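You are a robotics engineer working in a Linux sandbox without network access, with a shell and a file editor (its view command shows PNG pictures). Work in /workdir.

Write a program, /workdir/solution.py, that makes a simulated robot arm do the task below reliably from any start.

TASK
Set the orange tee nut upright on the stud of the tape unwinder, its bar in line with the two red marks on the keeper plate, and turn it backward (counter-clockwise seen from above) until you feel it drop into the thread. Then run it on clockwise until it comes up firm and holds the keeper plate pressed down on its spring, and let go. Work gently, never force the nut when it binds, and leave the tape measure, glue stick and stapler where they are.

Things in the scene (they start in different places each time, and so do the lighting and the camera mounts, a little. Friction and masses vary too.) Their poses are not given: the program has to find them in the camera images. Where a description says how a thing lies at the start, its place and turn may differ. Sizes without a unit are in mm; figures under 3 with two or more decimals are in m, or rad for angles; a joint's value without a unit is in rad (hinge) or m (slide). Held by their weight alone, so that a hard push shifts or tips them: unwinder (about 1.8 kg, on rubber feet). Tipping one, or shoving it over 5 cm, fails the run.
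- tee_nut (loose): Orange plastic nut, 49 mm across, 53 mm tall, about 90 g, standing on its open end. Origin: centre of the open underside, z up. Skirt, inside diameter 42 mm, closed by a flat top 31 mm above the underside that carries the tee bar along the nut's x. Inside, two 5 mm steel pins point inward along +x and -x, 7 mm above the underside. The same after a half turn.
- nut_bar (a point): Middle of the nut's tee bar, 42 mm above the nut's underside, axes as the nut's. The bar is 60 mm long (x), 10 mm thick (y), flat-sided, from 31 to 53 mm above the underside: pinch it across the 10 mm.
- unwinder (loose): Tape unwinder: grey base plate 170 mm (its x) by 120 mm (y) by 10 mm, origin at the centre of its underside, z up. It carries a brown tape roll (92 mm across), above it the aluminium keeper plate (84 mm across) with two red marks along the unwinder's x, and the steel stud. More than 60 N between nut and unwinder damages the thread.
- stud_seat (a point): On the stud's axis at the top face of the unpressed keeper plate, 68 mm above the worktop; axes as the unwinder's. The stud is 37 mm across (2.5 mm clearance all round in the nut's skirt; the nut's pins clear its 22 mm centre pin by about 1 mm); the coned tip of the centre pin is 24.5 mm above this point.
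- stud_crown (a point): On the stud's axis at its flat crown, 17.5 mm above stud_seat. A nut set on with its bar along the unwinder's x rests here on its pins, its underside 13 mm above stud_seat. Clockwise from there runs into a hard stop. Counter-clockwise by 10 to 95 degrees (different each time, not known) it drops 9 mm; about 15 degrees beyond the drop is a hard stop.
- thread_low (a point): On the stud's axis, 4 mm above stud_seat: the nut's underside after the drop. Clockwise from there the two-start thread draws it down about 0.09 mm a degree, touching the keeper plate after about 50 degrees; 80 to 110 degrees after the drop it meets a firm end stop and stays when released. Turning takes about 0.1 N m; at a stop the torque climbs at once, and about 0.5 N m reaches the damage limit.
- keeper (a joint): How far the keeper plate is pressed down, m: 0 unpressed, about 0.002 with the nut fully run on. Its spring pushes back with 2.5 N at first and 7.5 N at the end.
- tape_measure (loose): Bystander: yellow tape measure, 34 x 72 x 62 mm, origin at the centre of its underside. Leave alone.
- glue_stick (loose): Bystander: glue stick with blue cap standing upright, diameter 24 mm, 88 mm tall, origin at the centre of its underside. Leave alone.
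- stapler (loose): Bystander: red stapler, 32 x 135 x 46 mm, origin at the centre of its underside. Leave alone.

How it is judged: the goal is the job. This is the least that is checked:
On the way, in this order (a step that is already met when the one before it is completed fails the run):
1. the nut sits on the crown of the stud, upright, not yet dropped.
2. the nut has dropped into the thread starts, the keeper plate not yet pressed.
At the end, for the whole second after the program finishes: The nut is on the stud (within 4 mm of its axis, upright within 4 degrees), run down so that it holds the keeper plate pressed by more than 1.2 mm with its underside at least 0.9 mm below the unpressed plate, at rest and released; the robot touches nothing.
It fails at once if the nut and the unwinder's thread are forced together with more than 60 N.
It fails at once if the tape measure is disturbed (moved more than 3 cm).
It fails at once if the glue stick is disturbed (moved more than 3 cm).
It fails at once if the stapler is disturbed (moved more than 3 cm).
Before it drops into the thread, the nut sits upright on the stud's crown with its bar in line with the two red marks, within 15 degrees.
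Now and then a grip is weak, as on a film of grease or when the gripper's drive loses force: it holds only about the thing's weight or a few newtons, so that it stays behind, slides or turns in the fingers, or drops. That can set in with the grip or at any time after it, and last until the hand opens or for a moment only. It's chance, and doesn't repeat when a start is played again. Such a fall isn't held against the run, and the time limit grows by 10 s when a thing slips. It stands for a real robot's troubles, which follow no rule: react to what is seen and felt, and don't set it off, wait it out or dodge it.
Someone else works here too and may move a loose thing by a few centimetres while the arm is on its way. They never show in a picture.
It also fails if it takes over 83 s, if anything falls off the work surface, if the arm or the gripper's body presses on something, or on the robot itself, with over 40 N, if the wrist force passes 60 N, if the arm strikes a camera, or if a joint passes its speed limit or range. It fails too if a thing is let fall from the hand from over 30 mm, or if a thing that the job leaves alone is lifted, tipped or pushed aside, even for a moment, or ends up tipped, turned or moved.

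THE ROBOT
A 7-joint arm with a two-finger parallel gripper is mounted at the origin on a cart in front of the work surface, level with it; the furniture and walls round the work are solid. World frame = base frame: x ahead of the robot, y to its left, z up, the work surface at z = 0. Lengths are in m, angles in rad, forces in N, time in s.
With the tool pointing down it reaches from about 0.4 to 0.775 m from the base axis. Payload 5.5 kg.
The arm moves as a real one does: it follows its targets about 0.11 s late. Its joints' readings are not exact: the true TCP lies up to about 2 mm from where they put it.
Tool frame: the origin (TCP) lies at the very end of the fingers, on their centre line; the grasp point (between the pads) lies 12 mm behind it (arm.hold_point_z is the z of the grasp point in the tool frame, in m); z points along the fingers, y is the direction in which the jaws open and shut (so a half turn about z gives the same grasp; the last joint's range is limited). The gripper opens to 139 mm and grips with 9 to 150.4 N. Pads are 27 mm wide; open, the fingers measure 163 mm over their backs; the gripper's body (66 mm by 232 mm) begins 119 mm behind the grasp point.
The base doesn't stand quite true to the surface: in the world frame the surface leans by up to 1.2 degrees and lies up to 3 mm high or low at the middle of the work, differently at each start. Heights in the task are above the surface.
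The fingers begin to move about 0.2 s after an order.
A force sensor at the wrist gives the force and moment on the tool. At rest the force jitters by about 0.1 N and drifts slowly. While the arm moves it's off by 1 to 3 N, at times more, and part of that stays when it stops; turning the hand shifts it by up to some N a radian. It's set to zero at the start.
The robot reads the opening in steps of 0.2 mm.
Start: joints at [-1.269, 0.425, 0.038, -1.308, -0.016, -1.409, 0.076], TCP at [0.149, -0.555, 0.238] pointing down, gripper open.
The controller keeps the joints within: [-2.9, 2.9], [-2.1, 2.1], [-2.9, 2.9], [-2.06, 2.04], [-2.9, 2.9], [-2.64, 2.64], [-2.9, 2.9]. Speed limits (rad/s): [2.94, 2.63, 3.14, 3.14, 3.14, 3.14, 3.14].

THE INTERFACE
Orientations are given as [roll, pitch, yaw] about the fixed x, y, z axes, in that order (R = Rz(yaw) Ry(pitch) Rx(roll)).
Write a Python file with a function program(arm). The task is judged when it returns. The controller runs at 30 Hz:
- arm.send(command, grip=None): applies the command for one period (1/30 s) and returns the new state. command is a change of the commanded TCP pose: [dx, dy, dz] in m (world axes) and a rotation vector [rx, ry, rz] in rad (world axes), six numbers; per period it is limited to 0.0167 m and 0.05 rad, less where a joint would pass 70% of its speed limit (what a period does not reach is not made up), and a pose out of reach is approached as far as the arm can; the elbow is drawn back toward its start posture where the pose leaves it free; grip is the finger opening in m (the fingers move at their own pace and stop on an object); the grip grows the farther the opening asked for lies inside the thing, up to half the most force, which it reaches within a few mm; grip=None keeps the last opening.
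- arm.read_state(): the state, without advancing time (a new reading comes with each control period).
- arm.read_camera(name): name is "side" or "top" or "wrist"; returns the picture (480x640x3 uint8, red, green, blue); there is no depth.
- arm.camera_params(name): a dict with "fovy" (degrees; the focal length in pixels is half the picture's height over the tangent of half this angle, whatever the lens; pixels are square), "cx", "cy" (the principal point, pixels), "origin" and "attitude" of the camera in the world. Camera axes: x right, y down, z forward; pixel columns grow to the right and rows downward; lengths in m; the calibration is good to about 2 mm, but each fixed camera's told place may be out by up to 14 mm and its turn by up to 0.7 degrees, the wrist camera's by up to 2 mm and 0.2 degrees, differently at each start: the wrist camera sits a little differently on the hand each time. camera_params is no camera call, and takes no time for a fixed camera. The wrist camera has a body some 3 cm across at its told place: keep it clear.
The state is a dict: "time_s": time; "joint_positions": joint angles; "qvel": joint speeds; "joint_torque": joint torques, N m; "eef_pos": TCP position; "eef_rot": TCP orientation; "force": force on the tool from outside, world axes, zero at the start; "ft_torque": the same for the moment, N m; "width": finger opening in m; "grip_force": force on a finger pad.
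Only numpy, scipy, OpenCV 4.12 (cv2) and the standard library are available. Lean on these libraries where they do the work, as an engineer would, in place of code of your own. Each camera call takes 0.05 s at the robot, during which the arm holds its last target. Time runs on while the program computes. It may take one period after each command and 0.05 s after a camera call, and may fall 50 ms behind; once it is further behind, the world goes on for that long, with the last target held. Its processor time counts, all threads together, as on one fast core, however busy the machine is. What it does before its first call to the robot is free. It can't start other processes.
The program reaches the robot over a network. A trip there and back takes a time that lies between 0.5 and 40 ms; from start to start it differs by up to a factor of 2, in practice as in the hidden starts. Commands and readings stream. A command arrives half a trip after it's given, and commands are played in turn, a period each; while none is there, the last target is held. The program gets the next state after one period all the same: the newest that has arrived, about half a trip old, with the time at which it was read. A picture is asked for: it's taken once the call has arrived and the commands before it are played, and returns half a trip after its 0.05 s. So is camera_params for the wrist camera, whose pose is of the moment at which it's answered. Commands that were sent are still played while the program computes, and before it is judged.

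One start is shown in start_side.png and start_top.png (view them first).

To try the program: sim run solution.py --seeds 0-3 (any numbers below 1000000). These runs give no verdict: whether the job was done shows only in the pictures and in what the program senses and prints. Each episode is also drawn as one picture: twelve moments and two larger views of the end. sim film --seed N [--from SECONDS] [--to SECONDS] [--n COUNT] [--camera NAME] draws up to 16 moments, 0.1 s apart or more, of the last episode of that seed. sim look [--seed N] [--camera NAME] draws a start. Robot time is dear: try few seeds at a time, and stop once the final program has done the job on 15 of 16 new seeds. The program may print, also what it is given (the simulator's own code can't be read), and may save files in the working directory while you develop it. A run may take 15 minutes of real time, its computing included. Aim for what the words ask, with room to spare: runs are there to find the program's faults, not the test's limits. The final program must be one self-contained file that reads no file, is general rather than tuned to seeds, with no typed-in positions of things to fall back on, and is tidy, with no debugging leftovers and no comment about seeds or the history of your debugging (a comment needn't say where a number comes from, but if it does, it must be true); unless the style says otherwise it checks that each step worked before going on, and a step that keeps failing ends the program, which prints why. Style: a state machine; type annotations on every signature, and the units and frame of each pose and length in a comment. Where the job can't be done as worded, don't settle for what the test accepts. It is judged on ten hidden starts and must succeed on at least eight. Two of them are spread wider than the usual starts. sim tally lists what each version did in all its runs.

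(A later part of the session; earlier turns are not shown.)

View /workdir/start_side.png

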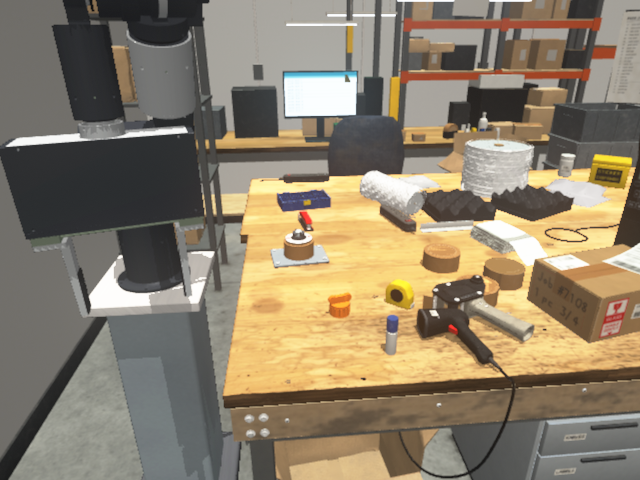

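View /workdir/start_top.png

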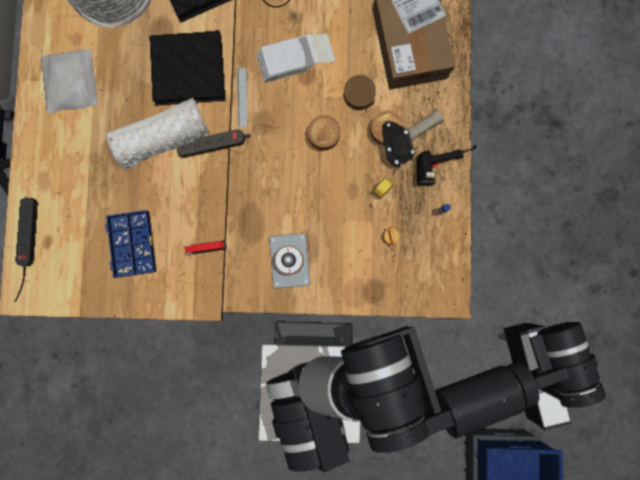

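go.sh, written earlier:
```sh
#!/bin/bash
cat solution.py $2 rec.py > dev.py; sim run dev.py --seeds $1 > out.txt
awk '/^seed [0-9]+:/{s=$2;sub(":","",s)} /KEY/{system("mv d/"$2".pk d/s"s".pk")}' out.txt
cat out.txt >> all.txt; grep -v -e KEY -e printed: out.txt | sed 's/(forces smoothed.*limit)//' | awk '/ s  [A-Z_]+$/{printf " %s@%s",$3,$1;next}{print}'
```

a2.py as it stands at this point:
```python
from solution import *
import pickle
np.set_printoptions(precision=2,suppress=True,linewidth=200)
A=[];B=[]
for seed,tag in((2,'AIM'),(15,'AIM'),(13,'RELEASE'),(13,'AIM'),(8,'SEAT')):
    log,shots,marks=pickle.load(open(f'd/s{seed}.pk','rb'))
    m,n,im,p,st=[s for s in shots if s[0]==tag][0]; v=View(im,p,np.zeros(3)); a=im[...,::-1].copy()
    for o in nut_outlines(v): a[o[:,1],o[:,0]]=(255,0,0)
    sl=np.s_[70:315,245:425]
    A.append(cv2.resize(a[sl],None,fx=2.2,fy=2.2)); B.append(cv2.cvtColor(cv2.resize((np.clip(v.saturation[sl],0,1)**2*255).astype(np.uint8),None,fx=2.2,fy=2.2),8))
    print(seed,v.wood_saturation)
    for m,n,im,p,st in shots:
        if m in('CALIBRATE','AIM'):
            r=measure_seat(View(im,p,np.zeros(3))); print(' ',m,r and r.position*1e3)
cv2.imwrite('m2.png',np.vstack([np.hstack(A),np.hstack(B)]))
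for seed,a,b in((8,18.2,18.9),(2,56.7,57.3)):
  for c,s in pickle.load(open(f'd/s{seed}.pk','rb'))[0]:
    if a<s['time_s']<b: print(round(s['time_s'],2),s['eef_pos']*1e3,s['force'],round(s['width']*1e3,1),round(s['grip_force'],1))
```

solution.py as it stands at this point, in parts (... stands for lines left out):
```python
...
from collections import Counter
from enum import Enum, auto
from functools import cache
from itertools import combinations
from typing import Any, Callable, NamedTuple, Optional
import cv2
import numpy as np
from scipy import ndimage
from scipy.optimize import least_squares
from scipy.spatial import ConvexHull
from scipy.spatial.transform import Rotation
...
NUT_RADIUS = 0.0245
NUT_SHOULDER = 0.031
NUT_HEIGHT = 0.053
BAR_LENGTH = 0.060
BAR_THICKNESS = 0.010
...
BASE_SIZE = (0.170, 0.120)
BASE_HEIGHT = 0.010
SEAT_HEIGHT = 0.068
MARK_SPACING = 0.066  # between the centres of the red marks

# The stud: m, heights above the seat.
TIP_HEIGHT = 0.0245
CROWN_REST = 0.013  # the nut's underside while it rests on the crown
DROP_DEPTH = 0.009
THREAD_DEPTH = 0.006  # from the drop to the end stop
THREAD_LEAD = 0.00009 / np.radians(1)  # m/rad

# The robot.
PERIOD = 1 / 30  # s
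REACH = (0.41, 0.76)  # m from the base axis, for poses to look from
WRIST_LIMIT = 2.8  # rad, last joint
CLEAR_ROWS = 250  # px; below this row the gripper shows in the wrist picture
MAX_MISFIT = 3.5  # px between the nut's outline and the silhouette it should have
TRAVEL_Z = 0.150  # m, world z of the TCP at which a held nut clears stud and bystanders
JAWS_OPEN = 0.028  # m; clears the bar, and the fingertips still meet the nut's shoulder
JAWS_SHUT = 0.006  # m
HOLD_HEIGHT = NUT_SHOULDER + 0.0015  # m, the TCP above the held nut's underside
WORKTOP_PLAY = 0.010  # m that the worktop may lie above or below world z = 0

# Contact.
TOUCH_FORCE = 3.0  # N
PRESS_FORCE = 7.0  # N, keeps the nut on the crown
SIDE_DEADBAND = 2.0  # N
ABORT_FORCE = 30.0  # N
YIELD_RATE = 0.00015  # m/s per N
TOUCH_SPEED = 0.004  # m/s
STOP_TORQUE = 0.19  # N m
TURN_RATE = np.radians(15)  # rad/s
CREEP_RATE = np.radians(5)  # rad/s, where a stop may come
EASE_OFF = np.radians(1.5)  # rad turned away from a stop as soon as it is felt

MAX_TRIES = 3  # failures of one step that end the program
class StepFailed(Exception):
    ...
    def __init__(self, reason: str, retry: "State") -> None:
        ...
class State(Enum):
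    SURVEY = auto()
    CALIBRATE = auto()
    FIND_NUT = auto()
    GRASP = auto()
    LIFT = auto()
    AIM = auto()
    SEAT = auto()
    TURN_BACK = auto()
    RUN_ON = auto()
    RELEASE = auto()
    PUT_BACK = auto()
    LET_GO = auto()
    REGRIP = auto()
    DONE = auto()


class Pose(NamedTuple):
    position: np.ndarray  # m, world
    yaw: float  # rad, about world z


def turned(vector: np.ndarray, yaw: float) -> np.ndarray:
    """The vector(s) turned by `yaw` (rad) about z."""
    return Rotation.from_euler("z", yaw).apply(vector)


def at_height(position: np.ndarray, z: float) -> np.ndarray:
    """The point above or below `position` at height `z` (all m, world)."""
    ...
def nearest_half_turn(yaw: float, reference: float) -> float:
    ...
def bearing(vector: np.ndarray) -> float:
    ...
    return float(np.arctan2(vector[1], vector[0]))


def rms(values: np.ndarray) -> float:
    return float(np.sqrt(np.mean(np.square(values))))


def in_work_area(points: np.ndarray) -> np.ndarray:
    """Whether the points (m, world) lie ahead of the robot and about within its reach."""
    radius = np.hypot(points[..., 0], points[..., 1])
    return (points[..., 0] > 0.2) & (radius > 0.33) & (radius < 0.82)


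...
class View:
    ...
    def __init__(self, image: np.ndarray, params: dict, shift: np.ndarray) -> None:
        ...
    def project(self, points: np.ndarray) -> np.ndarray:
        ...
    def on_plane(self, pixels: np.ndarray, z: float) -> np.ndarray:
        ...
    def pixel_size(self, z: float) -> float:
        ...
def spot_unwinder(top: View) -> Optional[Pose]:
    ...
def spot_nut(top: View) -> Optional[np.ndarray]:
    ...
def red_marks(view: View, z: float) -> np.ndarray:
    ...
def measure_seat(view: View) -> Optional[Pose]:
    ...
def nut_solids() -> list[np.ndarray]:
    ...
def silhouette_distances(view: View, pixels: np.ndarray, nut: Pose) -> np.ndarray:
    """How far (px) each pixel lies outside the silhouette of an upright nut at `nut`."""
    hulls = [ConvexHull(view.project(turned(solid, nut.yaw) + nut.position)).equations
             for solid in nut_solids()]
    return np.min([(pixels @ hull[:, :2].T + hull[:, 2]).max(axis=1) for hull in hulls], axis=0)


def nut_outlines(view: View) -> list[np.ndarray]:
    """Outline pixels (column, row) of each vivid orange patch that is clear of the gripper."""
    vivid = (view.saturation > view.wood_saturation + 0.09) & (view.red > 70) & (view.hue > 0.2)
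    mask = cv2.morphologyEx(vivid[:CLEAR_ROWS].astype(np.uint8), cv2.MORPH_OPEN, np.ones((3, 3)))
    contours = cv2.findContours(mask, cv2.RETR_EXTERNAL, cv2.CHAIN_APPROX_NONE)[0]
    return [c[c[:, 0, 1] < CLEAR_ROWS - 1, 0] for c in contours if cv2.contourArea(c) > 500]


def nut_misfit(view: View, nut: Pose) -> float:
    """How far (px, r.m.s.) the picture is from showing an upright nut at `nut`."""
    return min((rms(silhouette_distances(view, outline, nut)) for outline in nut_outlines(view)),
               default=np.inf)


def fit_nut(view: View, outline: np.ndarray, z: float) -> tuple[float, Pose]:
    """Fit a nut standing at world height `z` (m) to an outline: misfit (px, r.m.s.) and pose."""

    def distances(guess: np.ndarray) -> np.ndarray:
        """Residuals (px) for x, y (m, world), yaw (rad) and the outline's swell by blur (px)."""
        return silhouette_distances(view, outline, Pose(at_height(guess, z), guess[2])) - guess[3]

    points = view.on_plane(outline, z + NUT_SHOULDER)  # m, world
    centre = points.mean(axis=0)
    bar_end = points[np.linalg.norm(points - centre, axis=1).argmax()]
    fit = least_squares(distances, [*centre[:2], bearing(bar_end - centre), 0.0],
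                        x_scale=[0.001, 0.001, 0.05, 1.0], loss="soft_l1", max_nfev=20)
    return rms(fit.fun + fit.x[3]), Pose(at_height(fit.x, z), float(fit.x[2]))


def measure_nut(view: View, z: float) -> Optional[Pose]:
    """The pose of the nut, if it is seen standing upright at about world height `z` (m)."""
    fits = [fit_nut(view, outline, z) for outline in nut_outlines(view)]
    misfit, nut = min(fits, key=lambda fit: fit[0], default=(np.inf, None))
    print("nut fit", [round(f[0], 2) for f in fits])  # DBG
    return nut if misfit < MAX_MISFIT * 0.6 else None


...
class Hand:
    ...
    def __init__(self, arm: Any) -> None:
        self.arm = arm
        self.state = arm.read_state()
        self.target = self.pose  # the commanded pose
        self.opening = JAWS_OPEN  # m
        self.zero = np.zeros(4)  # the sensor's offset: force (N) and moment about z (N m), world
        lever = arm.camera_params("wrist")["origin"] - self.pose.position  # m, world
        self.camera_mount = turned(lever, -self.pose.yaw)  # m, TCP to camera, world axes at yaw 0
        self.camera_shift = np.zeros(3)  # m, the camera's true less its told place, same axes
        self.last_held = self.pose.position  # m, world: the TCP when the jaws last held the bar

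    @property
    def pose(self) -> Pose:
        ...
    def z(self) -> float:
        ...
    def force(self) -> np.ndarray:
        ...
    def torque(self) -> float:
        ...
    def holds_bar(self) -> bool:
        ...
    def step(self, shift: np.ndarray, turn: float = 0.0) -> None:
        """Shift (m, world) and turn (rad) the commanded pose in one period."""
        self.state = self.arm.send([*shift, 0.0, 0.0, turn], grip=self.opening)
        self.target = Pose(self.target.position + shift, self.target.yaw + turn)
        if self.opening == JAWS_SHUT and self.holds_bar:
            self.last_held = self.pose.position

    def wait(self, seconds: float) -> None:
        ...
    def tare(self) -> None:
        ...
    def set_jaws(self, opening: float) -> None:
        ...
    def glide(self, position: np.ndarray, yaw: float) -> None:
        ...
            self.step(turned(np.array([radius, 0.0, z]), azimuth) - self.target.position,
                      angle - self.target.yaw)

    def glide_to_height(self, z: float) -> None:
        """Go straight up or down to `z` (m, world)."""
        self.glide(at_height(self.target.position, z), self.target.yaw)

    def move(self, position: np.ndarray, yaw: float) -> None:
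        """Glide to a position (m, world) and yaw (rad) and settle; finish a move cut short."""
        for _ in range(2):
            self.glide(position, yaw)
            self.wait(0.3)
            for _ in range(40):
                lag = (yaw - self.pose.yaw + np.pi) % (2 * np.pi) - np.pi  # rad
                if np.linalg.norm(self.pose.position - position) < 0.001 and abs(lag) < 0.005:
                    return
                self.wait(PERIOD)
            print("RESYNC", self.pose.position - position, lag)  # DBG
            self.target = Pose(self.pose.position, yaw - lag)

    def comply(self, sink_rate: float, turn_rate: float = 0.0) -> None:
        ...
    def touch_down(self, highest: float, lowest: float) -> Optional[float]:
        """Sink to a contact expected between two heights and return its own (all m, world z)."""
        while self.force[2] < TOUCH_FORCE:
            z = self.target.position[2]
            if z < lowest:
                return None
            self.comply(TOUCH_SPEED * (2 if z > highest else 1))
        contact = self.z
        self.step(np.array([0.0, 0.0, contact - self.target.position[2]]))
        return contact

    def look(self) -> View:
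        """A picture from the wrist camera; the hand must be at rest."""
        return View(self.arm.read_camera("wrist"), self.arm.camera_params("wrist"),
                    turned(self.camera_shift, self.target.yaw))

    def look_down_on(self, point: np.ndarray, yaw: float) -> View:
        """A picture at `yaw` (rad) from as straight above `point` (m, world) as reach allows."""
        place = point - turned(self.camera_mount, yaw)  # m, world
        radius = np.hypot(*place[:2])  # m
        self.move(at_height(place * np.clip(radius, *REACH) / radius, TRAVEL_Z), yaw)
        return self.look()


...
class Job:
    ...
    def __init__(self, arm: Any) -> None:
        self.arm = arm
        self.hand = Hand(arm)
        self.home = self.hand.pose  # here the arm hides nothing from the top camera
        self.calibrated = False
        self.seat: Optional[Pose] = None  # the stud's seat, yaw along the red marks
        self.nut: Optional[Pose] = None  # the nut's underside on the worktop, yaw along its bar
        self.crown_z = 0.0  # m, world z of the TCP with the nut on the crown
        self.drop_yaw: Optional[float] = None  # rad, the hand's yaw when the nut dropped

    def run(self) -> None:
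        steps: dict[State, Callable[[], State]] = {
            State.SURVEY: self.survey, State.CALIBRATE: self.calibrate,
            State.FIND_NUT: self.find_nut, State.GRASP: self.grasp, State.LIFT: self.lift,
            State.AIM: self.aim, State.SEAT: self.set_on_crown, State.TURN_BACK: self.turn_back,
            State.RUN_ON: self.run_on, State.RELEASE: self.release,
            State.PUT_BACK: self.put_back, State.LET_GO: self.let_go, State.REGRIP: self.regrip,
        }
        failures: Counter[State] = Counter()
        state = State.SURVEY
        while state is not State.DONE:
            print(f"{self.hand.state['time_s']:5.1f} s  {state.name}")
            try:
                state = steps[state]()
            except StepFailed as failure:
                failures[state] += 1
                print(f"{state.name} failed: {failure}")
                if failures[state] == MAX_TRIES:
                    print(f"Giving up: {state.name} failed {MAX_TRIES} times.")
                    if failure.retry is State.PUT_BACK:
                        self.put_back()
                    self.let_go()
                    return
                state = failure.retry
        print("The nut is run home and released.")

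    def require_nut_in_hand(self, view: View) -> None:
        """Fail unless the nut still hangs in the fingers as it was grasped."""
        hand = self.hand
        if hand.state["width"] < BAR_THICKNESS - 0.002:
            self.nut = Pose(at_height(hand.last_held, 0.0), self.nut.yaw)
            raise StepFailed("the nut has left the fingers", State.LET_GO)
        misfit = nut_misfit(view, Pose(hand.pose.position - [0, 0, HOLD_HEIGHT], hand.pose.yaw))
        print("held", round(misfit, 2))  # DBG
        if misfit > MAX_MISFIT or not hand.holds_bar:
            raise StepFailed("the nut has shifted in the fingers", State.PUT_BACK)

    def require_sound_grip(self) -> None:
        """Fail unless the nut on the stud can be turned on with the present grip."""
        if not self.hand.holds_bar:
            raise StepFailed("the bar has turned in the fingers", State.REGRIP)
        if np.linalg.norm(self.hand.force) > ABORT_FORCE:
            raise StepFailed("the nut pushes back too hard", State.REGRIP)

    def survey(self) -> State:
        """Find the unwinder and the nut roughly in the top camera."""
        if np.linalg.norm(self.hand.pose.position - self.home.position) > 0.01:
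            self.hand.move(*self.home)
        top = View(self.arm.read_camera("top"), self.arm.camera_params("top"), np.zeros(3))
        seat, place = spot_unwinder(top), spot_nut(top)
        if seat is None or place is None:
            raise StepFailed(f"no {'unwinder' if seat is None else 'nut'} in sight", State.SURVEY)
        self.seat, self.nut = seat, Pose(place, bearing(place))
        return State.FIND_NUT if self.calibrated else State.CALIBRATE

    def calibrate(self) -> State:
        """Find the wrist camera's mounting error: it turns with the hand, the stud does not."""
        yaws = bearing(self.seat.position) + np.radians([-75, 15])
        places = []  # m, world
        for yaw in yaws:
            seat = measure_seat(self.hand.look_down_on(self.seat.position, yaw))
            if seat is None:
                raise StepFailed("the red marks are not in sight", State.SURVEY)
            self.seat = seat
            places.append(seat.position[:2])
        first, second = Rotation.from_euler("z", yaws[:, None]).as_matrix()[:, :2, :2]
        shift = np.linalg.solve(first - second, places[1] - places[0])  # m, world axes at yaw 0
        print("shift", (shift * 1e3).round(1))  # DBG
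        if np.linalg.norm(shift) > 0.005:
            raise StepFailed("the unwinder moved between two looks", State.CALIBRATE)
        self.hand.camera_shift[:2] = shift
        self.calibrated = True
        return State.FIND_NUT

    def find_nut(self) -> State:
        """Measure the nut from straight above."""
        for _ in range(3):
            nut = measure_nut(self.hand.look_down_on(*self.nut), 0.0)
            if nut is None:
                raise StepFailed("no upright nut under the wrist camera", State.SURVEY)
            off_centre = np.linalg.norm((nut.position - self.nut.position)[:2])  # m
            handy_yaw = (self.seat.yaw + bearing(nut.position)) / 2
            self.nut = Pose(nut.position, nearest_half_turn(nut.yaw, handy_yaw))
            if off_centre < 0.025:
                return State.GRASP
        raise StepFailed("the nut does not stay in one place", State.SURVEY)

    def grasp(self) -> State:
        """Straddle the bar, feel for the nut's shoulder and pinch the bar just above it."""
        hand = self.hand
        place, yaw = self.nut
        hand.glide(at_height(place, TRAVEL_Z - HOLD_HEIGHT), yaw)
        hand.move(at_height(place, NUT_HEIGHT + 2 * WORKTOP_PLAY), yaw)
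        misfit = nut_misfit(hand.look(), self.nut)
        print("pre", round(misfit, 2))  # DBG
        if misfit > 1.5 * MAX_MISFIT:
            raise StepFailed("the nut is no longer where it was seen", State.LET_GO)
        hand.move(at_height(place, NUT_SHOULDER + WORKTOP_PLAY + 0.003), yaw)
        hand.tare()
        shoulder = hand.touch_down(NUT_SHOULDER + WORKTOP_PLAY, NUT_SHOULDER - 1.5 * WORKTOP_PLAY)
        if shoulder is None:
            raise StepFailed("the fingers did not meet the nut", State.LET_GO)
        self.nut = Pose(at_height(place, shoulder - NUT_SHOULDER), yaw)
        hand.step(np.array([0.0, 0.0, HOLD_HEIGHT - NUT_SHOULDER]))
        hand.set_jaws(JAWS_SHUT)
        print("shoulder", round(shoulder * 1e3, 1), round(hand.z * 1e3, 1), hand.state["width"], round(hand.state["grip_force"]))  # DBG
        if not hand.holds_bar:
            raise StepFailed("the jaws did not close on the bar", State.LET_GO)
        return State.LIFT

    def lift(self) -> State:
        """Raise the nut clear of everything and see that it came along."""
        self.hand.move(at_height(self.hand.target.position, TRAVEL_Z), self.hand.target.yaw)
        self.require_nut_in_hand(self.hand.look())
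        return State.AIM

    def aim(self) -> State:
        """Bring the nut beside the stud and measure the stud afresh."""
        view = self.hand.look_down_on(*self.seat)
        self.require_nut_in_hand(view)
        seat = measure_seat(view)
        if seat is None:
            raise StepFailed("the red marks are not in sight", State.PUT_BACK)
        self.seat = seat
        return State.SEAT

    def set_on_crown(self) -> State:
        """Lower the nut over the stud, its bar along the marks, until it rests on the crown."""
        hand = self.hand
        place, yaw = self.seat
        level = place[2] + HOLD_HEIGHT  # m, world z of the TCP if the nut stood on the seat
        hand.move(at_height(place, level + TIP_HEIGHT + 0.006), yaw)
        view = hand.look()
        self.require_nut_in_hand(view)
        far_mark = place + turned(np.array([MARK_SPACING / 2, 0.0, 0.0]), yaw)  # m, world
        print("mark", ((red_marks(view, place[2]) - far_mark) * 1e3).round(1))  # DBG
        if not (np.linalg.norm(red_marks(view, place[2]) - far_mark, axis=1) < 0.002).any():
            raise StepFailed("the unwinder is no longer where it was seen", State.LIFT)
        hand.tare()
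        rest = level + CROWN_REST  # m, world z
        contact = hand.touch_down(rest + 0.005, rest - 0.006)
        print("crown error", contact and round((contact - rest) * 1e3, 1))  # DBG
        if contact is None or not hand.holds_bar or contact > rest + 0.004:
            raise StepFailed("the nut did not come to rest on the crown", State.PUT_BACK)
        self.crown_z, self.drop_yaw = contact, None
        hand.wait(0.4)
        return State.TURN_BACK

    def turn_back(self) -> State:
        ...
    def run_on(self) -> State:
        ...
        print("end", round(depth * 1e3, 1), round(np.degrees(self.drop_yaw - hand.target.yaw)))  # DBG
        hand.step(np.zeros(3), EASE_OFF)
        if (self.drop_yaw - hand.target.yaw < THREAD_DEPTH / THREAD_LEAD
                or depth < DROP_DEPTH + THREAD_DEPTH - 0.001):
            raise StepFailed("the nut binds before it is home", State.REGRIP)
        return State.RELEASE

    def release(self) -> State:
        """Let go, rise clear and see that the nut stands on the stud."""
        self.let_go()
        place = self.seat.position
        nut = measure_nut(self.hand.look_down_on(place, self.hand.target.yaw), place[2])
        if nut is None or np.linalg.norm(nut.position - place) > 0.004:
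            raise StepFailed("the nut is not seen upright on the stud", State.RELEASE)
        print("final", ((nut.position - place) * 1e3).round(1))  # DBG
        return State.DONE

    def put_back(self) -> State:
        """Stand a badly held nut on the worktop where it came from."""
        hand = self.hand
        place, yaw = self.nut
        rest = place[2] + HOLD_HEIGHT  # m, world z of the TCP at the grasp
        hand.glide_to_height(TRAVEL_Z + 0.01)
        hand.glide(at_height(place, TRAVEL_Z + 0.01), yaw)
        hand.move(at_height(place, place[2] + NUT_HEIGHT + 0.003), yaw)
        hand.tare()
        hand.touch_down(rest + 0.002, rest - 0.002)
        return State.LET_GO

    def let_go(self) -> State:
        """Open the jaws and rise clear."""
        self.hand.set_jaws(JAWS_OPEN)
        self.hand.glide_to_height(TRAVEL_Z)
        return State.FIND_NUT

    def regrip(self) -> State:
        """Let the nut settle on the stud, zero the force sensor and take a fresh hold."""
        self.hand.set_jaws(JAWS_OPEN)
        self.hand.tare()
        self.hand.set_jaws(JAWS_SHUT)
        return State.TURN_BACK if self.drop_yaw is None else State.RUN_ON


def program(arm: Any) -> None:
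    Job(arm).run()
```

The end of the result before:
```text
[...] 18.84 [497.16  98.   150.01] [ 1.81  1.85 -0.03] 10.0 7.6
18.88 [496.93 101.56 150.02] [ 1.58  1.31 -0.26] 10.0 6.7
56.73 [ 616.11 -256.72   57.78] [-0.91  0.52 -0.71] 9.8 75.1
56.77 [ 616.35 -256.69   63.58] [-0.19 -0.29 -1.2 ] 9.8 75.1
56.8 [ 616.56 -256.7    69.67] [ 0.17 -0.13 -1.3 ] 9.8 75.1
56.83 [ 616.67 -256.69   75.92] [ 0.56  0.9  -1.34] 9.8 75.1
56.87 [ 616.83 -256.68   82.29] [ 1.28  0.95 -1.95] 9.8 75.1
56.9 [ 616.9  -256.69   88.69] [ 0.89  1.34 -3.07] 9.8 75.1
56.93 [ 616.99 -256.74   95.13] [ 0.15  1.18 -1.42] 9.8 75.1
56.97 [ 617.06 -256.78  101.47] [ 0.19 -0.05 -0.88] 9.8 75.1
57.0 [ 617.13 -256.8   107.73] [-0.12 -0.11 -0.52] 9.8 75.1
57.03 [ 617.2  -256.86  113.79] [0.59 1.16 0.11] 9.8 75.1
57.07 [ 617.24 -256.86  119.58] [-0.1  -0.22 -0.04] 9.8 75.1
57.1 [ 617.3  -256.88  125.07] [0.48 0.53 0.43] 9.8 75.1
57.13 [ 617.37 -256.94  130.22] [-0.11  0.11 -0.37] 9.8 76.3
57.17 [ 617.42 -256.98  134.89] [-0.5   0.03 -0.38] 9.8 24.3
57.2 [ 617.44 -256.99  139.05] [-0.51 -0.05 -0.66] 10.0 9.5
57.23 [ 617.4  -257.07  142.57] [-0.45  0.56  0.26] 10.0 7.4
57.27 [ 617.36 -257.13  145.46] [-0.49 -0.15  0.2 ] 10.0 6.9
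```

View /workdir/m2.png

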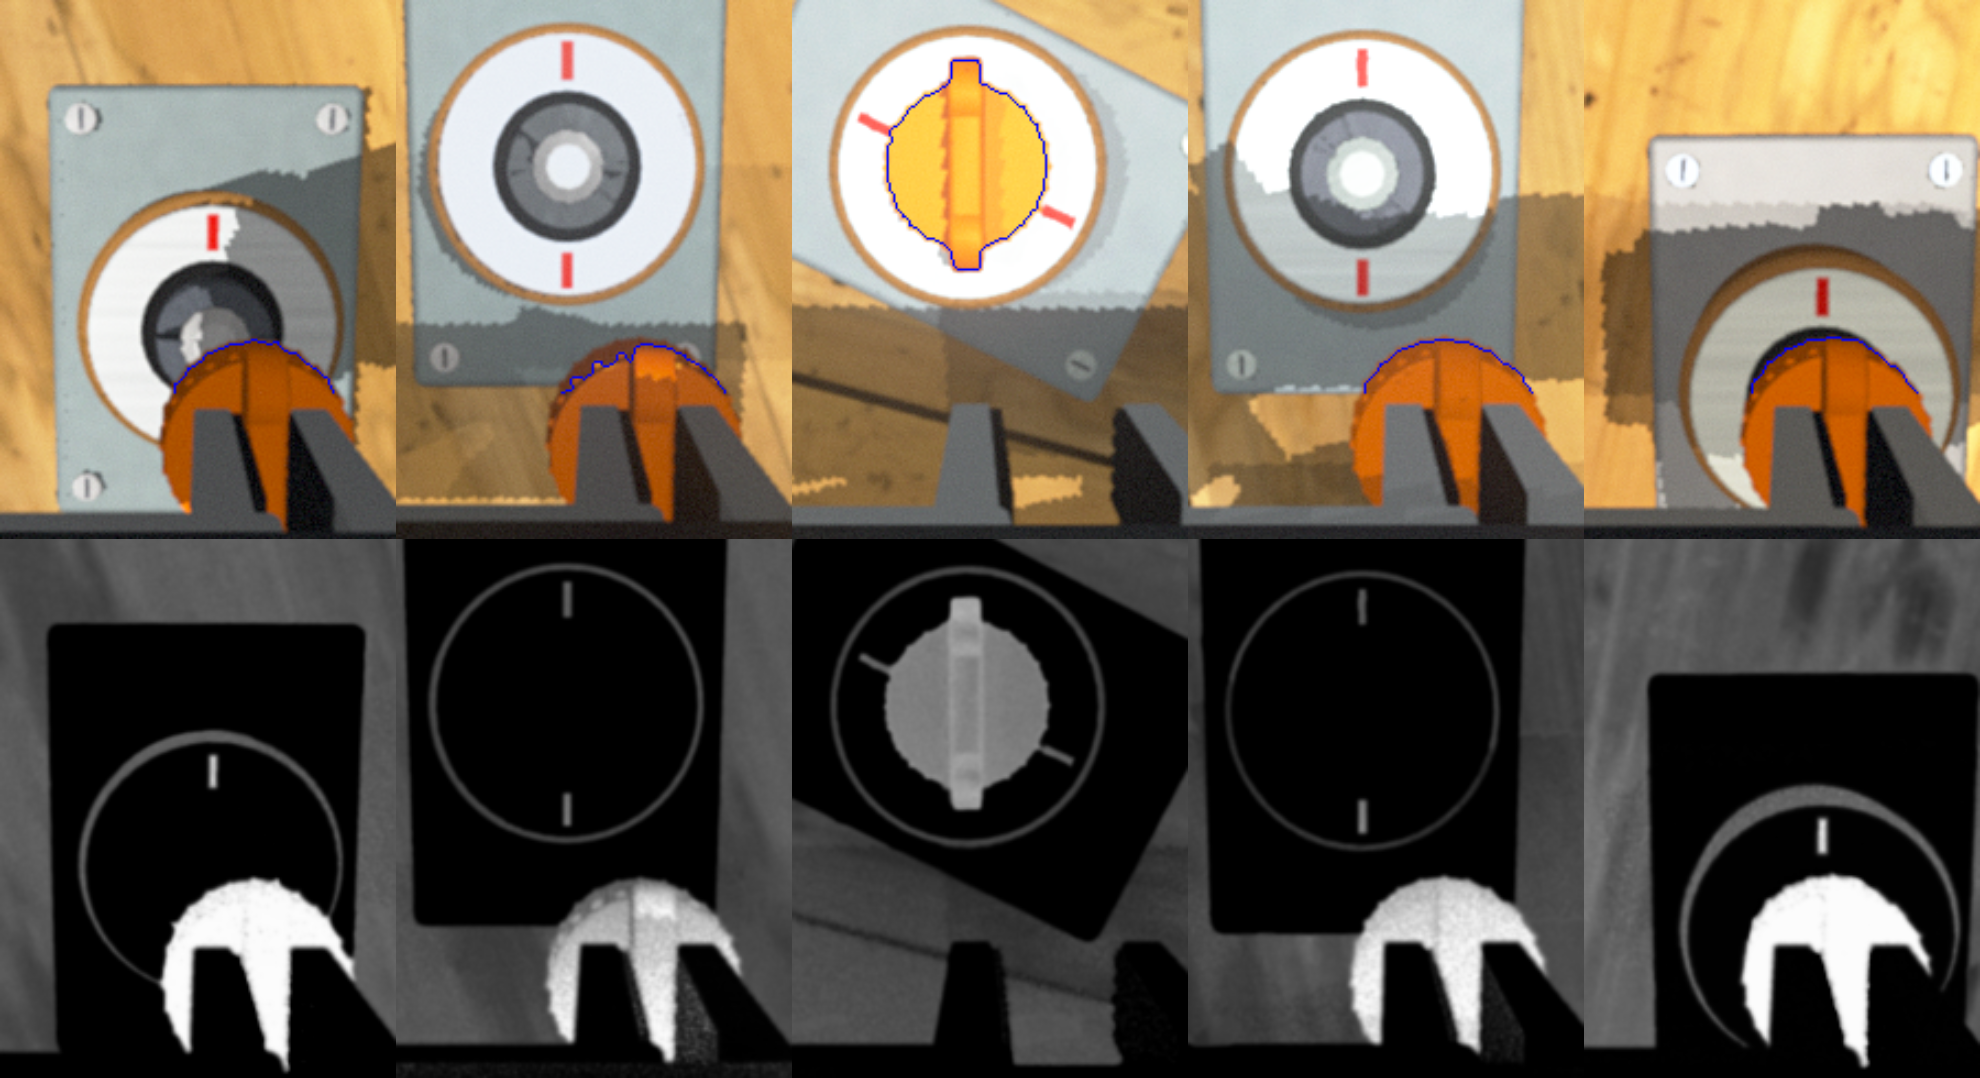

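```bash
cd /workdir; cat > ed.py <<'E'
import re
s=open('solution.py').read()
def rep(a,b):
    global s
    assert s.count(a)==1,(s.count(a),a)
    s=s.replace(a,b)
def span(a,b,new):
    global s
    i=s.index(a); j=s.index(b,i); s=s[:i]+new+s[j:]
def save(): open('solution.py','w').write(s)
E
cat ed.py - > e1.py <<'E'
rep("REACH = (0.41, 0.76)","REACH = (0.39, 0.76)")
rep("JAWS_SHUT = 0.006  # m\n","JAWS_LOOSE = 0.016  # m; frees the bar but still cages it\nJAWS_SHUT = 0.006  # m\nFIRM_GRIP = 45.0  # N on a pad; a sound grip gives about 75\n")
rep("HOLD_HEIGHT = NUT_SHOULDER + 0.0015  # m, the TCP above the held nut's underside","TIP_GAP = 0.0015  # m that the fingertips back off the nut's shoulder before they pinch")
rep("MAX_MISFIT = 3.5  # px between the nut's outline and the silhouette it should have","MAX_MISFIT = 4.0  # px between the nut's outline and the silhouette it should have")
rep("TOUCH_SPEED = 0.004","TOUCH_SPEED = 0.0045")
rep("    REGRIP = auto()\n","    REGRIP = auto()\n    SWAP_SIDES = auto()\n")
span("def rms(","def in_work_area","")
span("def nut_outlines","def fit_nut",'''def nut_outlines(view: View) -> list[np.ndarray]:
    """Outline pixels (column, row) of each vivid orange patch, as far as the gripper leaves it clear."""
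    saturation = view.saturation[:CLEAR_ROWS]
    warm = (saturation > 0.42) & (view.red[:CLEAR_ROWS] > 70) & (view.hue[:CLEAR_ROWS] > 0.2)
    vivid = (warm & (saturation > view.wood_saturation + 0.09)).astype(np.uint8)
    vivid = cv2.morphologyEx(vivid, cv2.MORPH_OPEN, np.ones((3, 3)))
    # Glare from the metal pales the nut's rim: add what lies between a patch and grey.
    rim = cv2.morphologyEx(vivid | (saturation < 0.3), cv2.MORPH_CLOSE, np.ones((11, 11)))
    mask = vivid | (warm & rim & cv2.dilate(vivid, np.ones((11, 11))))
    contours = cv2.findContours(mask, cv2.RETR_EXTERNAL, cv2.CHAIN_APPROX_NONE)[0]
    return [c[c[:, 0, 1] < CLEAR_ROWS - 1, 0] for c in contours if cv2.contourArea(c) > 500]


def nut_misfit(view: View, nut: Pose) -> float:
    """How far (px, median) the picture is from showing an upright nut at `nut`."""
    return min((float(np.median(np.abs(silhouette_distances(view, outline, nut))))
                for outline in nut_outlines(view)), default=np.inf)


''')
rep("misfit (px, r.m.s.) and pose","misfit (px) and pose")
rep("    return rms(fit.fun + fit.x[3]), Pose(","    return float(np.percentile(np.abs(fit.fun), 90) + abs(fit.x[3]) / 2), Pose(")
rep("MAX_MISFIT * 0.6 else","MAX_MISFIT else")
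rep("""        self.last_held = self.pose.position  # m, world: the TCP when the jaws last held the bar
""","""        self.last_held = self.pose.position  # m, world: the TCP when the jaws last held the bar
        self.weakest_grip = 0.0  # N, the least force on a pad since the jaws last moved
""")
rep("""        if self.opening == JAWS_SHUT and""","""        self.weakest_grip = min(self.weakest_grip, self.state["grip_force"])
        if self.opening == JAWS_SHUT and""")
rep("""< 0.0003:
                return
""","""< 0.0003:
                break
        self.weakest_grip = self.state["grip_force"]
""")
rep('''    def move(self, position: np.ndarray, yaw: float) -> None:
        """Glide to a position (m, world) and yaw (rad) and settle; finish a move cut short."""''','''    def move(self, position: np.ndarray, yaw: float, tolerance: float = 0.003) -> None:
        """Glide to a position (m, world) and yaw (rad) and settle to within `tolerance` (m)."""''')
rep("position) < 0.001 and abs(lag)","position) < tolerance and abs(lag)")
rep("Pose(self.pose.position, yaw - lag)\n","Pose(self.pose.position, yaw - lag)  # the controller cut the move short\n")
rep("TOUCH_SPEED * (2 if z > highest else 1)","TOUCH_SPEED * (1.6 if z > highest else 1)")
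rep("/ radius, TRAVEL_Z), yaw)\n","/ radius, TRAVEL_Z), yaw, 0.001)\n")
rep('''    def look_down_on(''','''    def overhead_yaw(self, point: np.ndarray, yaw: float) -> float:
        """The yaw nearest `yaw` (rad) at which the camera can be over `point` (m, world)."""
        yaws = bearing(point) + np.radians(np.arange(-120, 121))
        radii = np.linalg.norm((point - turned(self.camera_mount, yaws[:, None]))[:, :2], axis=1)
        overreach = np.abs(radii - np.clip(radii, *REACH))  # m
        return float(yaws[np.lexsort([np.abs(yaws - yaw), np.maximum(overreach, 0.015)])[0]])

    def look_down_on(''')
rep('''def turned(vector: np.ndarray, yaw: float) -> np.ndarray:
    """The vector(s) turned by `yaw` (rad) about z."""''','''def turned(vector: np.ndarray, yaw: float | np.ndarray) -> np.ndarray:
    """The vector(s) turned about z by `yaw` (rad; one angle or a column of them)."""''')
span("        self.nut: Optional[Pose]","    def run(",'''        self.nut: Optional[Pose] = None  # the nut's underside where last seen, yaw along its bar
        self.parking: Optional[Pose] = None  # the same, where it was last lifted from
        self.hold_height = NUT_SHOULDER  # m, the TCP above the held nut's underside
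        self.crown: Optional[Pose] = None  # the held nut as it came to rest on the crown
        self.drop_yaw: Optional[float] = None  # rad, the hand's yaw when the nut dropped

    @property
    def held_nut(self) -> Pose:
        """Where the nut's underside is, if it has not moved in the fingers."""
        return Pose(self.hand.pose.position - [0.0, 0.0, self.hold_height], self.hand.target.yaw)

    @property
    def depth(self) -> float:
        """How far (m) the held nut is below its rest on the crown."""
        return float(self.crown.position[2] - self.held_nut.position[2])

''')
rep("State.REGRIP: self.regrip,\n","State.REGRIP: self.regrip,\n            State.SWAP_SIDES: self.swap_sides,\n")
rep("nut_misfit(view, Pose(hand.pose.position - [0, 0, HOLD_HEIGHT], hand.pose.yaw))","nut_misfit(view, self.held_nut)")
rep('print("held", round(misfit, 2))','print("held", round(misfit, 2), round(hand.weakest_grip))')
rep('''too hard", State.REGRIP)
''','''too hard", State.REGRIP)

    def on_stud(self, nut: Pose) -> bool:
        """Whether a nut at this pose is on the stud's axis."""
        return bool(np.linalg.norm((nut.position - self.seat.position)[:2]) < 0.004)

    def take_hold(self, highest: float, lowest: float) -> Optional[Pose]:
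        """Feel for the nut's shoulder between two heights (m, world z) and pinch the bar above it.

        Returns the nut's pose, or None if the bar is not in the fingers.
        """
        hand = self.hand
        hand.tare()
        shoulder = hand.touch_down(highest, lowest)  # m, world z
        if shoulder is None:
            return None
        hand.step(np.array([0.0, 0.0, TIP_GAP]))
        hand.set_jaws(JAWS_SHUT)
        if hand.weakest_grip < FIRM_GRIP:
            print("weak at grip", hand.weakest_grip)  # DBG
            hand.set_jaws(JAWS_LOOSE)
            hand.set_jaws(JAWS_SHUT)
        self.hold_height = NUT_SHOULDER + hand.z - shoulder
        print("shoulder", round(shoulder * 1e3, 1), round(hand.z * 1e3, 1), round(hand.state["grip_force"]))  # DBG
        return self.held_nut if hand.holds_bar else None

    def resume_on_stud(self) -> State:
        """Go on from a fresh hold of the nut on the stud."""
        if self.crown is None:
            excess = self.held_nut.position[2] - self.seat.position[2] - CROWN_REST  # m
            print("excess", round(excess * 1e3, 1))  # DBG
            if not -0.006 < excess < CROWN_TOLERANCE:
                raise StepFailed("the nut does not rest on the crown", State.PUT_BACK)
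            self.crown = self.held_nut
        return State.TURN_BACK if self.drop_yaw is None else State.RUN_ON
''')
rep("DROP_DEPTH = 0.009\n","CROWN_TOLERANCE = 0.0035  # a nut resting more than this above CROWN_REST has caught\nDROP_DEPTH = 0.009\n")
span("    def find_nut","    def lift",'''    def find_nut(self) -> State:
        """Measure the nut from above; after a fall it may stand on the base plate or the stud."""
        hand, seat = self.hand, self.seat
        for _ in range(3):
            view = hand.look_down_on(self.nut.position, hand.overhead_yaw(*self.nut))
            nut = measure_nut(view, 0.0) or measure_nut(view, seat.position[2] + CROWN_REST)
            if nut is None:
                raise StepFailed("no upright nut under the wrist camera", State.SURVEY)
            place = nut.position  # m, world
            offset = turned(place - seat.position, -seat.yaw)[:2]  # m, unwinder frame
            if (np.abs(offset) < np.divide(BASE_SIZE, 2)).all():
                place[2] = max(place[2], seat.position[2] - SEAT_HEIGHT + BASE_HEIGHT)
            off_centre = np.linalg.norm((place - self.nut.position)[:2])  # m
            self.nut = Pose(place, nearest_half_turn(nut.yaw, (seat.yaw + bearing(place)) / 2))
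            if off_centre < 0.025:
                return State.GRASP
        raise StepFailed("the nut does not stay in one place", State.SURVEY)

    def grasp(self) -> State:
        """See that the nut is still in place, straddle its bar and take hold."""
        hand = self.hand
        place, yaw = self.nut
        shoulder = place[2] + NUT_SHOULDER  # m, world z
        hover = place[2] + NUT_HEIGHT + 2 * WORKTOP_PLAY  # m, world z
        hand.glide(at_height(place, max(TRAVEL_Z - NUT_SHOULDER, hover)), yaw)
        hand.move(at_height(place, hover), yaw)
        misfit = nut_misfit(hand.look(), self.nut)
        print("pre", round(misfit, 2))  # DBG
        if misfit > 1.5 * MAX_MISFIT:
            raise StepFailed("the nut is no longer where it was seen", State.LET_GO)
        hand.move(at_height(place, shoulder + WORKTOP_PLAY + 0.002), yaw)
        nut = self.take_hold(shoulder + WORKTOP_PLAY / 2, shoulder - 1.5 * WORKTOP_PLAY)
        if nut is None:
            raise StepFailed("the jaws did not close on the bar", State.LET_GO)
        if self.on_stud(nut):
            return self.resume_on_stud()
        self.parking = nut
        return State.LIFT

''')
rep("self.hand.look_down_on(*self.seat)","self.hand.look_down_on(self.seat.position, self.hand.overhead_yaw(*self.seat))")
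span("        level = place[2] + HOLD_HEIGHT","    def release",'''        rest = place[2] + CROWN_REST + self.hold_height  # m, world z of the TCP
        hand.glide(at_height(place, TRAVEL_Z), yaw)
        # After a weak grip the nut may hang lower in the fingers.
        clearance = 0.003 if hand.weakest_grip > FIRM_GRIP else 0.012  # m above the stud's tip
        hand.move(at_height(place, rest - CROWN_REST + TIP_HEIGHT + clearance), yaw)
        view = hand.look()
        self.require_nut_in_hand(view)
        far_mark = place + turned(np.array([MARK_SPACING / 2, 0.0, 0.0]), yaw)  # m, world
        print("mark", ((red_marks(view, place[2]) - far_mark) * 1e3).round(1).tolist())  # DBG
        if not (np.linalg.norm(red_marks(view, place[2]) - far_mark, axis=1) < 0.002).any():
            raise StepFailed("the unwinder is no longer where it was seen", State.LIFT)
        hand.tare()
        contact = hand.touch_down(rest + 0.005, rest - 0.008)  # m, world z
        print("crown error", contact and round((contact - rest) * 1e3, 1))  # DBG
        if contact is None or contact > rest + CROWN_TOLERANCE or hand.weakest_grip < FIRM_GRIP:
            raise StepFailed("the nut has slid in the fingers or caught on the stud", State.REGRIP)
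        hand.wait(0.4)
        return self.resume_on_stud()

    def turn_back(self) -> State:
        """Turn counter-clockwise while the crown bears the nut; follow it down when it does not."""
        hand = self.hand
        fall_rate = 0.0  # m/s
        for _ in range(round(20 / PERIOD)):
            self.require_sound_grip()
            support = hand.force[2] / PRESS_FORCE
            if self.depth > DROP_DEPTH - 0.0015 and support > 0.6:
                self.drop_yaw = hand.target.yaw
                print("drop", round(self.depth * 1e3, 1), round(np.degrees(hand.target.yaw - self.crown.yaw)))  # DBG
                return State.RUN_ON
            if hand.torque < -STOP_TORQUE or hand.target.yaw - self.crown.yaw > np.radians(120):
                hand.step(np.zeros(3), -EASE_OFF)
                raise StepFailed("the nut went as far back as it goes, undropped", State.REGRIP)
            if hand.state["joint_positions"][-1] < -WRIST_LIMIT:
                return State.SWAP_SIDES
            fall_rate = min(fall_rate + 0.005 * PERIOD, TOUCH_SPEED * 0.7) if support < 0.5 else 0.0
            hand.comply(fall_rate + YIELD_RATE * (PRESS_FORCE - hand.force[2]),
                        np.interp(support, [0.5, 0.8], [0.0, TURN_RATE]))
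        raise StepFailed("no drop was felt", State.REGRIP)

    def run_on(self) -> State:
        """Turn clockwise, following the thread down, until the torque climbs."""
        hand = self.hand
        ramp = THREAD_DEPTH / THREAD_LEAD  # rad over which the thread draws the nut down
        while hand.torque < STOP_TORQUE:
            self.require_sound_grip()
            angle = self.drop_yaw - hand.target.yaw  # rad since the drop
            if angle > np.radians(135):
                raise StepFailed("the nut does not come up firm", State.REGRIP)
            if hand.state["joint_positions"][-1] > WRIST_LIMIT:
                return State.SWAP_SIDES
            sink_rate = YIELD_RATE * (TOUCH_FORCE - hand.force[2])  # m/s
            if angle < ramp:
                rate = np.interp(hand.torque / STOP_TORQUE, [0.4, 0.8], [TURN_RATE, CREEP_RATE])
                hand.comply(sink_rate + THREAD_LEAD * rate, -rate)
            else:
                hand.comply(sink_rate, -CREEP_RATE)
        print("end", round(self.depth * 1e3, 1), round(np.degrees(self.drop_yaw - hand.target.yaw)))  # DBG
        hand.step(np.zeros(3), EASE_OFF)
        if self.drop_yaw - hand.target.yaw < ramp or self.depth < DROP_DEPTH + THREAD_DEPTH - 0.0012:
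            raise StepFailed("the nut binds before it is home", State.REGRIP)
        return State.RELEASE

''')
rep("np.linalg.norm(nut.position - place) > 0.004","not self.on_stud(nut)")
rep("""        place, yaw = self.nut
        rest = place[2] + HOLD_HEIGHT""","""        place, yaw = self.parking
        rest = place[2] + self.hold_height""")
rep("""rest - 0.002)
""","""rest - 0.002)
        self.nut = self.parking
""")
span("    def regrip","def program",'''    def regrip(self) -> State:
        """Let the nut settle on the stud between loose jaws and take a fresh hold."""
        hand = self.hand
        hand.set_jaws(JAWS_LOOSE)
        hand.move(at_height(hand.target.position, hand.z + 2 * TIP_GAP), hand.target.yaw)
        level = self.seat.position[2] + NUT_SHOULDER  # m, world z of a run-on nut's shoulder
        if self.take_hold(level + CROWN_REST + CROWN_TOLERANCE, level - 0.008) is None:
            self.nut = self.seat
            raise StepFailed("the jaws did not close on the bar", State.LET_GO)
        return self.resume_on_stud()

    def swap_sides(self) -> State:
        """The wrist is at the end of its range: leave the bar and come back half a turn round."""
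        hand = self.hand
        place = hand.target.position  # m, world
        half_turn = np.pi * np.sign(hand.state["joint_positions"][-1])  # rad
        self.let_go()
        hand.move(hand.target.position, hand.target.yaw + half_turn)
        hand.move(place + [0.0, 0.0, 0.006], hand.target.yaw)
        self.crown = Pose(self.crown.position, self.crown.yaw + half_turn)
        if self.drop_yaw is not None:
            self.drop_yaw += half_turn
        return State.REGRIP


''')
save()
E
python3 e1.py; cat > st.py <<'E'
import pickle,sys,numpy as np
for seed in sys.argv[1:]:
    log,shots,marks=pickle.load(open(f'd/s{seed}.pk','rb'))
    g=lambda k:np.array([s[k] for c,s in log]); F=g('force');T=g('ft_torque')[:,2];q=g('joint_positions');G=g('grip_force');w=g('width');t=g('time_s')
    o=f"{seed} t={t[-1]:.0f} q4={q[:,3].min():.2f} q7={abs(q[:,6]).max():.2f}"
    for (i,n),(j,_) in zip(marks,marks[1:]+[(len(log),0)]):
        if n in('GRASP','SEAT','TURN_BACK','RUN_ON','REGRIP','PUT_BACK') and j>i:
            j+=8; o+=f" | {n[:4]} Fz{F[i:j,2].max():.0f} Fxy{np.linalg.norm(F[i:j,:2],axis=1).max():.0f}"
            if n in('TURN_BACK','RUN_ON'): o+=f" T{T[i:j].min():.2f}..{T[i:j].max():.2f}"
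            if n=='RUN_ON' and j-i>40: o+=f" run{T[i:j-35].max():.2f}"
    k=np.nonzero((abs(w-.01)<.0006)&(G<45))[0]; k=[a for a in k if a+2 in k]
    print(o,f"WEAK {t[k[0]]:.1f}-{t[k[-1]]:.1f} {G[k].min():.0f}N" if k else "")
E
./go.sh 2,8,15,24,27,35; python3 st.py 2 8 15 24 27 35
```

```text

seed 2: ran (42.36 s, 0.05 s of it while the program computed)
  peaks : {'wrist_N': 14.14, 'joint_speed': 0.52}; upsets: ['tee_nut was moved 19 mm at 6.3 s']
 SURVEY@0.0 CALIBRATE@0.0 [shift [ 1.  -0.4]] FIND_NUT@5.2 [nut fit [1.31, 15.78]] GRASP@7.0 [pre 2.24] [shoulder 27.5 28.1 75] LIFT@13.8 [held 2.81 75] AIM@15.1 [held 2.3 75] SEAT@17.1 [held 2.67 75] [mark [[0.3, -0.0, 0.0]]] [crown error 0.1] [excess -0.1] TURN_BACK@22.0 [drop 8.9 61] RUN_ON@29.7 [end 14.5 89] RELEASE@38.6 [nut fit [1.42]] [final [ 1.5 -2.4  0. ]] [The nut is run home and released.]
seed 8: ran (49.13 s, 0.07 s of it while the program computed)
  peaks : {'wrist_N': 26.62, 'joint_speed': 0.5}; upsets: ['tee_nut was moved 16 mm at 7.3 s']
 SURVEY@0.0 CALIBRATE@0.0 [shift [ 0.2 -1.1]] FIND_NUT@6.0 [nut fit [1.24]] GRASP@8.2 [pre 1.27] [shoulder 31.9 33.2 75] LIFT@15.0 [held 2.19 10] AIM@16.2 [held 1.52 10] SEAT@18.3 [held 1.6 10] [mark [[-0.1, 0.0, 0.0]]] [crown error -0.1] [SEAT failed: the nut has slid in the fingers or caught on the stud] REGRIP@24.1 [shoulder 111.1 112.1 75] [excess 1.2] TURN_BACK@26.7 [drop 10.0 80] RUN_ON@36.4 [end 15.7 89] RELEASE@45.3 [nut fit [1.32]] [final [ 0.5 -1.5  0. ]] [The nut is run home and released.]
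seed 15: ran (46.74 s)
  peaks : {'wrist_N': 16.69, 'joint_speed': 0.48}
 SURVEY@0.0 CALIBRATE@0.0 [shift [ 0.1 -3. ]] FIND_NUT@5.8 [nut fit [1.61]] GRASP@7.5 [pre 2.62] [shoulder 25.7 26.3 75] LIFT@14.5 [held 2.14 75] AIM@15.8 [held 1.72 75] SEAT@17.7 [held 1.76 75] [mark [[0.1, -0.2, 0.0]]] [crown error -0.8] [excess -1.0] TURN_BACK@22.8 [drop 9.0 60] RUN_ON@30.3 [end 14.6 90] RELEASE@39.4 [nut fit [21.42]] [RELEASE failed: the nut is not seen upright on the stud] RELEASE@41.7 [nut fit [21.21]] [RELEASE failed: the nut is not seen upright on the stud] RELEASE@43.1 [nut fit [21.98]] [RELEASE failed: the nut is not seen upright on the stud] [Giving up: RELEASE failed 3 times.]
seed 24: ran (46.79 s, 0.05 s of it while the program computed)
  peaks : {'wrist_N': 27.58, 'joint_speed': 0.53}; upsets: ['tee_nut was moved 35 mm at 1.7 s']
 SURVEY@0.0 CALIBRATE@0.0 [shift [-2.1 -3. ]] FIND_NUT@5.6 [nut fit [1.06]] [nut fit [11.69, 1.05]] GRASP@9.2 [pre 1.57] [shoulder 30.5 31.6 75] LIFT@15.1 [held 1.71 22] AIM@16.3 [held 1.13 22] SEAT@18.3 [held 1.2 22] [mark [[-0.3, -0.3, 0.0]]] [crown error 1.7] [SEAT failed: the nut has slid in the fingers or caught on the stud] REGRIP@23.6 [shoulder 114.6 115.2 75] [excess 2.1] TURN_BACK@26.1 [drop 9.7 59] RUN_ON@33.9 [end 15.3 90] RELEASE@43.0 [nut fit [1.37]] [final [0.8 0.7 0. ]] [The nut is run home and released.]
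seed 27: ran (50.77 s, 0.12 s of it while the program computed)
  peaks : {'wrist_N': 24.24, 'joint_speed': 0.49}; upsets: ['tee_nut was moved 32 mm at 1.4 s']
 SURVEY@0.0 CALIBRATE@0.0 [shift [-0.7  0.7]] FIND_NUT@6.0 [nut fit [1.29, 17.5]] [nut fit [0.76]] GRASP@9.9 [pre 0.61] [shoulder 29.4 30.8 75] LIFT@16.1 [held 1.12 37] AIM@17.4 [held 1.49 37] SEAT@19.9 [held 0.48 37] [mark [[0.3, -0.5, 0.0]]] [crown error -0.4] [SEAT failed: the nut has slid in the fingers or caught on the stud] REGRIP@25.7 [shoulder 116.9 118.0 75] [excess 0.2] TURN_BACK@28.6 [drop 9.9 84] RUN_ON@38.1 [end 15.6 88] RELEASE@47.0 [nut fit [1.41]] [final [-1.4  0.1  0. ]] [The nut is run home and released.]
seed 35: ran (40.23 s, 0.05 s of it while the program computed)
  peaks : {'wrist_N': 22.4, 'joint_speed': 0.52}; upsets: ['tee_nut was moved 22 mm at 1.0 s']
 SURVEY@0.0 CALIBRATE@0.0 [shift [ 0.8 -1.2]] FIND_NUT@5.7 [nut fit [1.12]] GRASP@7.9 [pre 1.07] [shoulder 29.2 30.4 75] LIFT@14.1 [held 0.98 75] AIM@15.4 [held 1.01 75] SEAT@17.7 [held 1.1 75] [mark [[0.8, -0.3, 0.0]]] [crown error 1.3] [excess 1.3] TURN_BACK@22.4 [drop 9.0 25] RUN_ON@27.4 [end 14.7 89] RELEASE@36.4 [nut fit [1.37]] [final [-0.2 -1.   0. ]] [The nut is run home and released.]6 run
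2 t=41 q4=-1.97 q7=1.58 | GRAS Fz11 Fxy2 | SEAT Fz14 Fxy2 | TURN Fz15 Fxy2 T-0.05..0.16 | RUN_ Fz14 Fxy3 T-0.02..0.24 run0.08 
8 t=48 q4=-1.92 q7=1.68 | GRAS Fz22 Fxy4 | SEAT Fz8 Fxy3 | REGR Fz10 Fxy3 | TURN Fz27 Fxy3 T-0.09..0.22 | RUN_ Fz9 Fxy6 T-0.03..0.24 run0.03 WEAK 15.1-24.3 10N
15 t=45 q4=-1.73 q7=1.55 | GRAS Fz15 Fxy2 | SEAT Fz17 Fxy4 | TURN Fz17 Fxy4 T-0.04..0.11 | RUN_ Fz10 Fxy4 T-0.01..0.28 run0.07 
24 t=45 q4=-1.80 q7=1.62 | GRAS Fz12 Fxy2 | SEAT Fz2 Fxy2 | REGR Fz8 Fxy2 | TURN Fz29 Fxy4 T-0.09..0.14 | RUN_ Fz12 Fxy5 T-0.01..0.26 run0.07 WEAK 15.1-23.8 22N
27 t=49 q4=-1.79 q7=1.57 | GRAS Fz14 Fxy4 | SEAT Fz3 Fxy2 | REGR Fz8 Fxy1 | TURN Fz25 Fxy4 T-0.07..0.26 | RUN_ Fz9 Fxy3 T-0.02..0.25 run0.05 WEAK 16.2-25.9 37N
35 t=39 q4=-1.98 q7=1.59 | GRAS Fz25 Fxy6 | SEAT Fz9 Fxy2 | TURN Fz14 Fxy4 T-0.04..0.13 | RUN_ Fz14 Fxy2 T-0.02..0.27 run0.06
```

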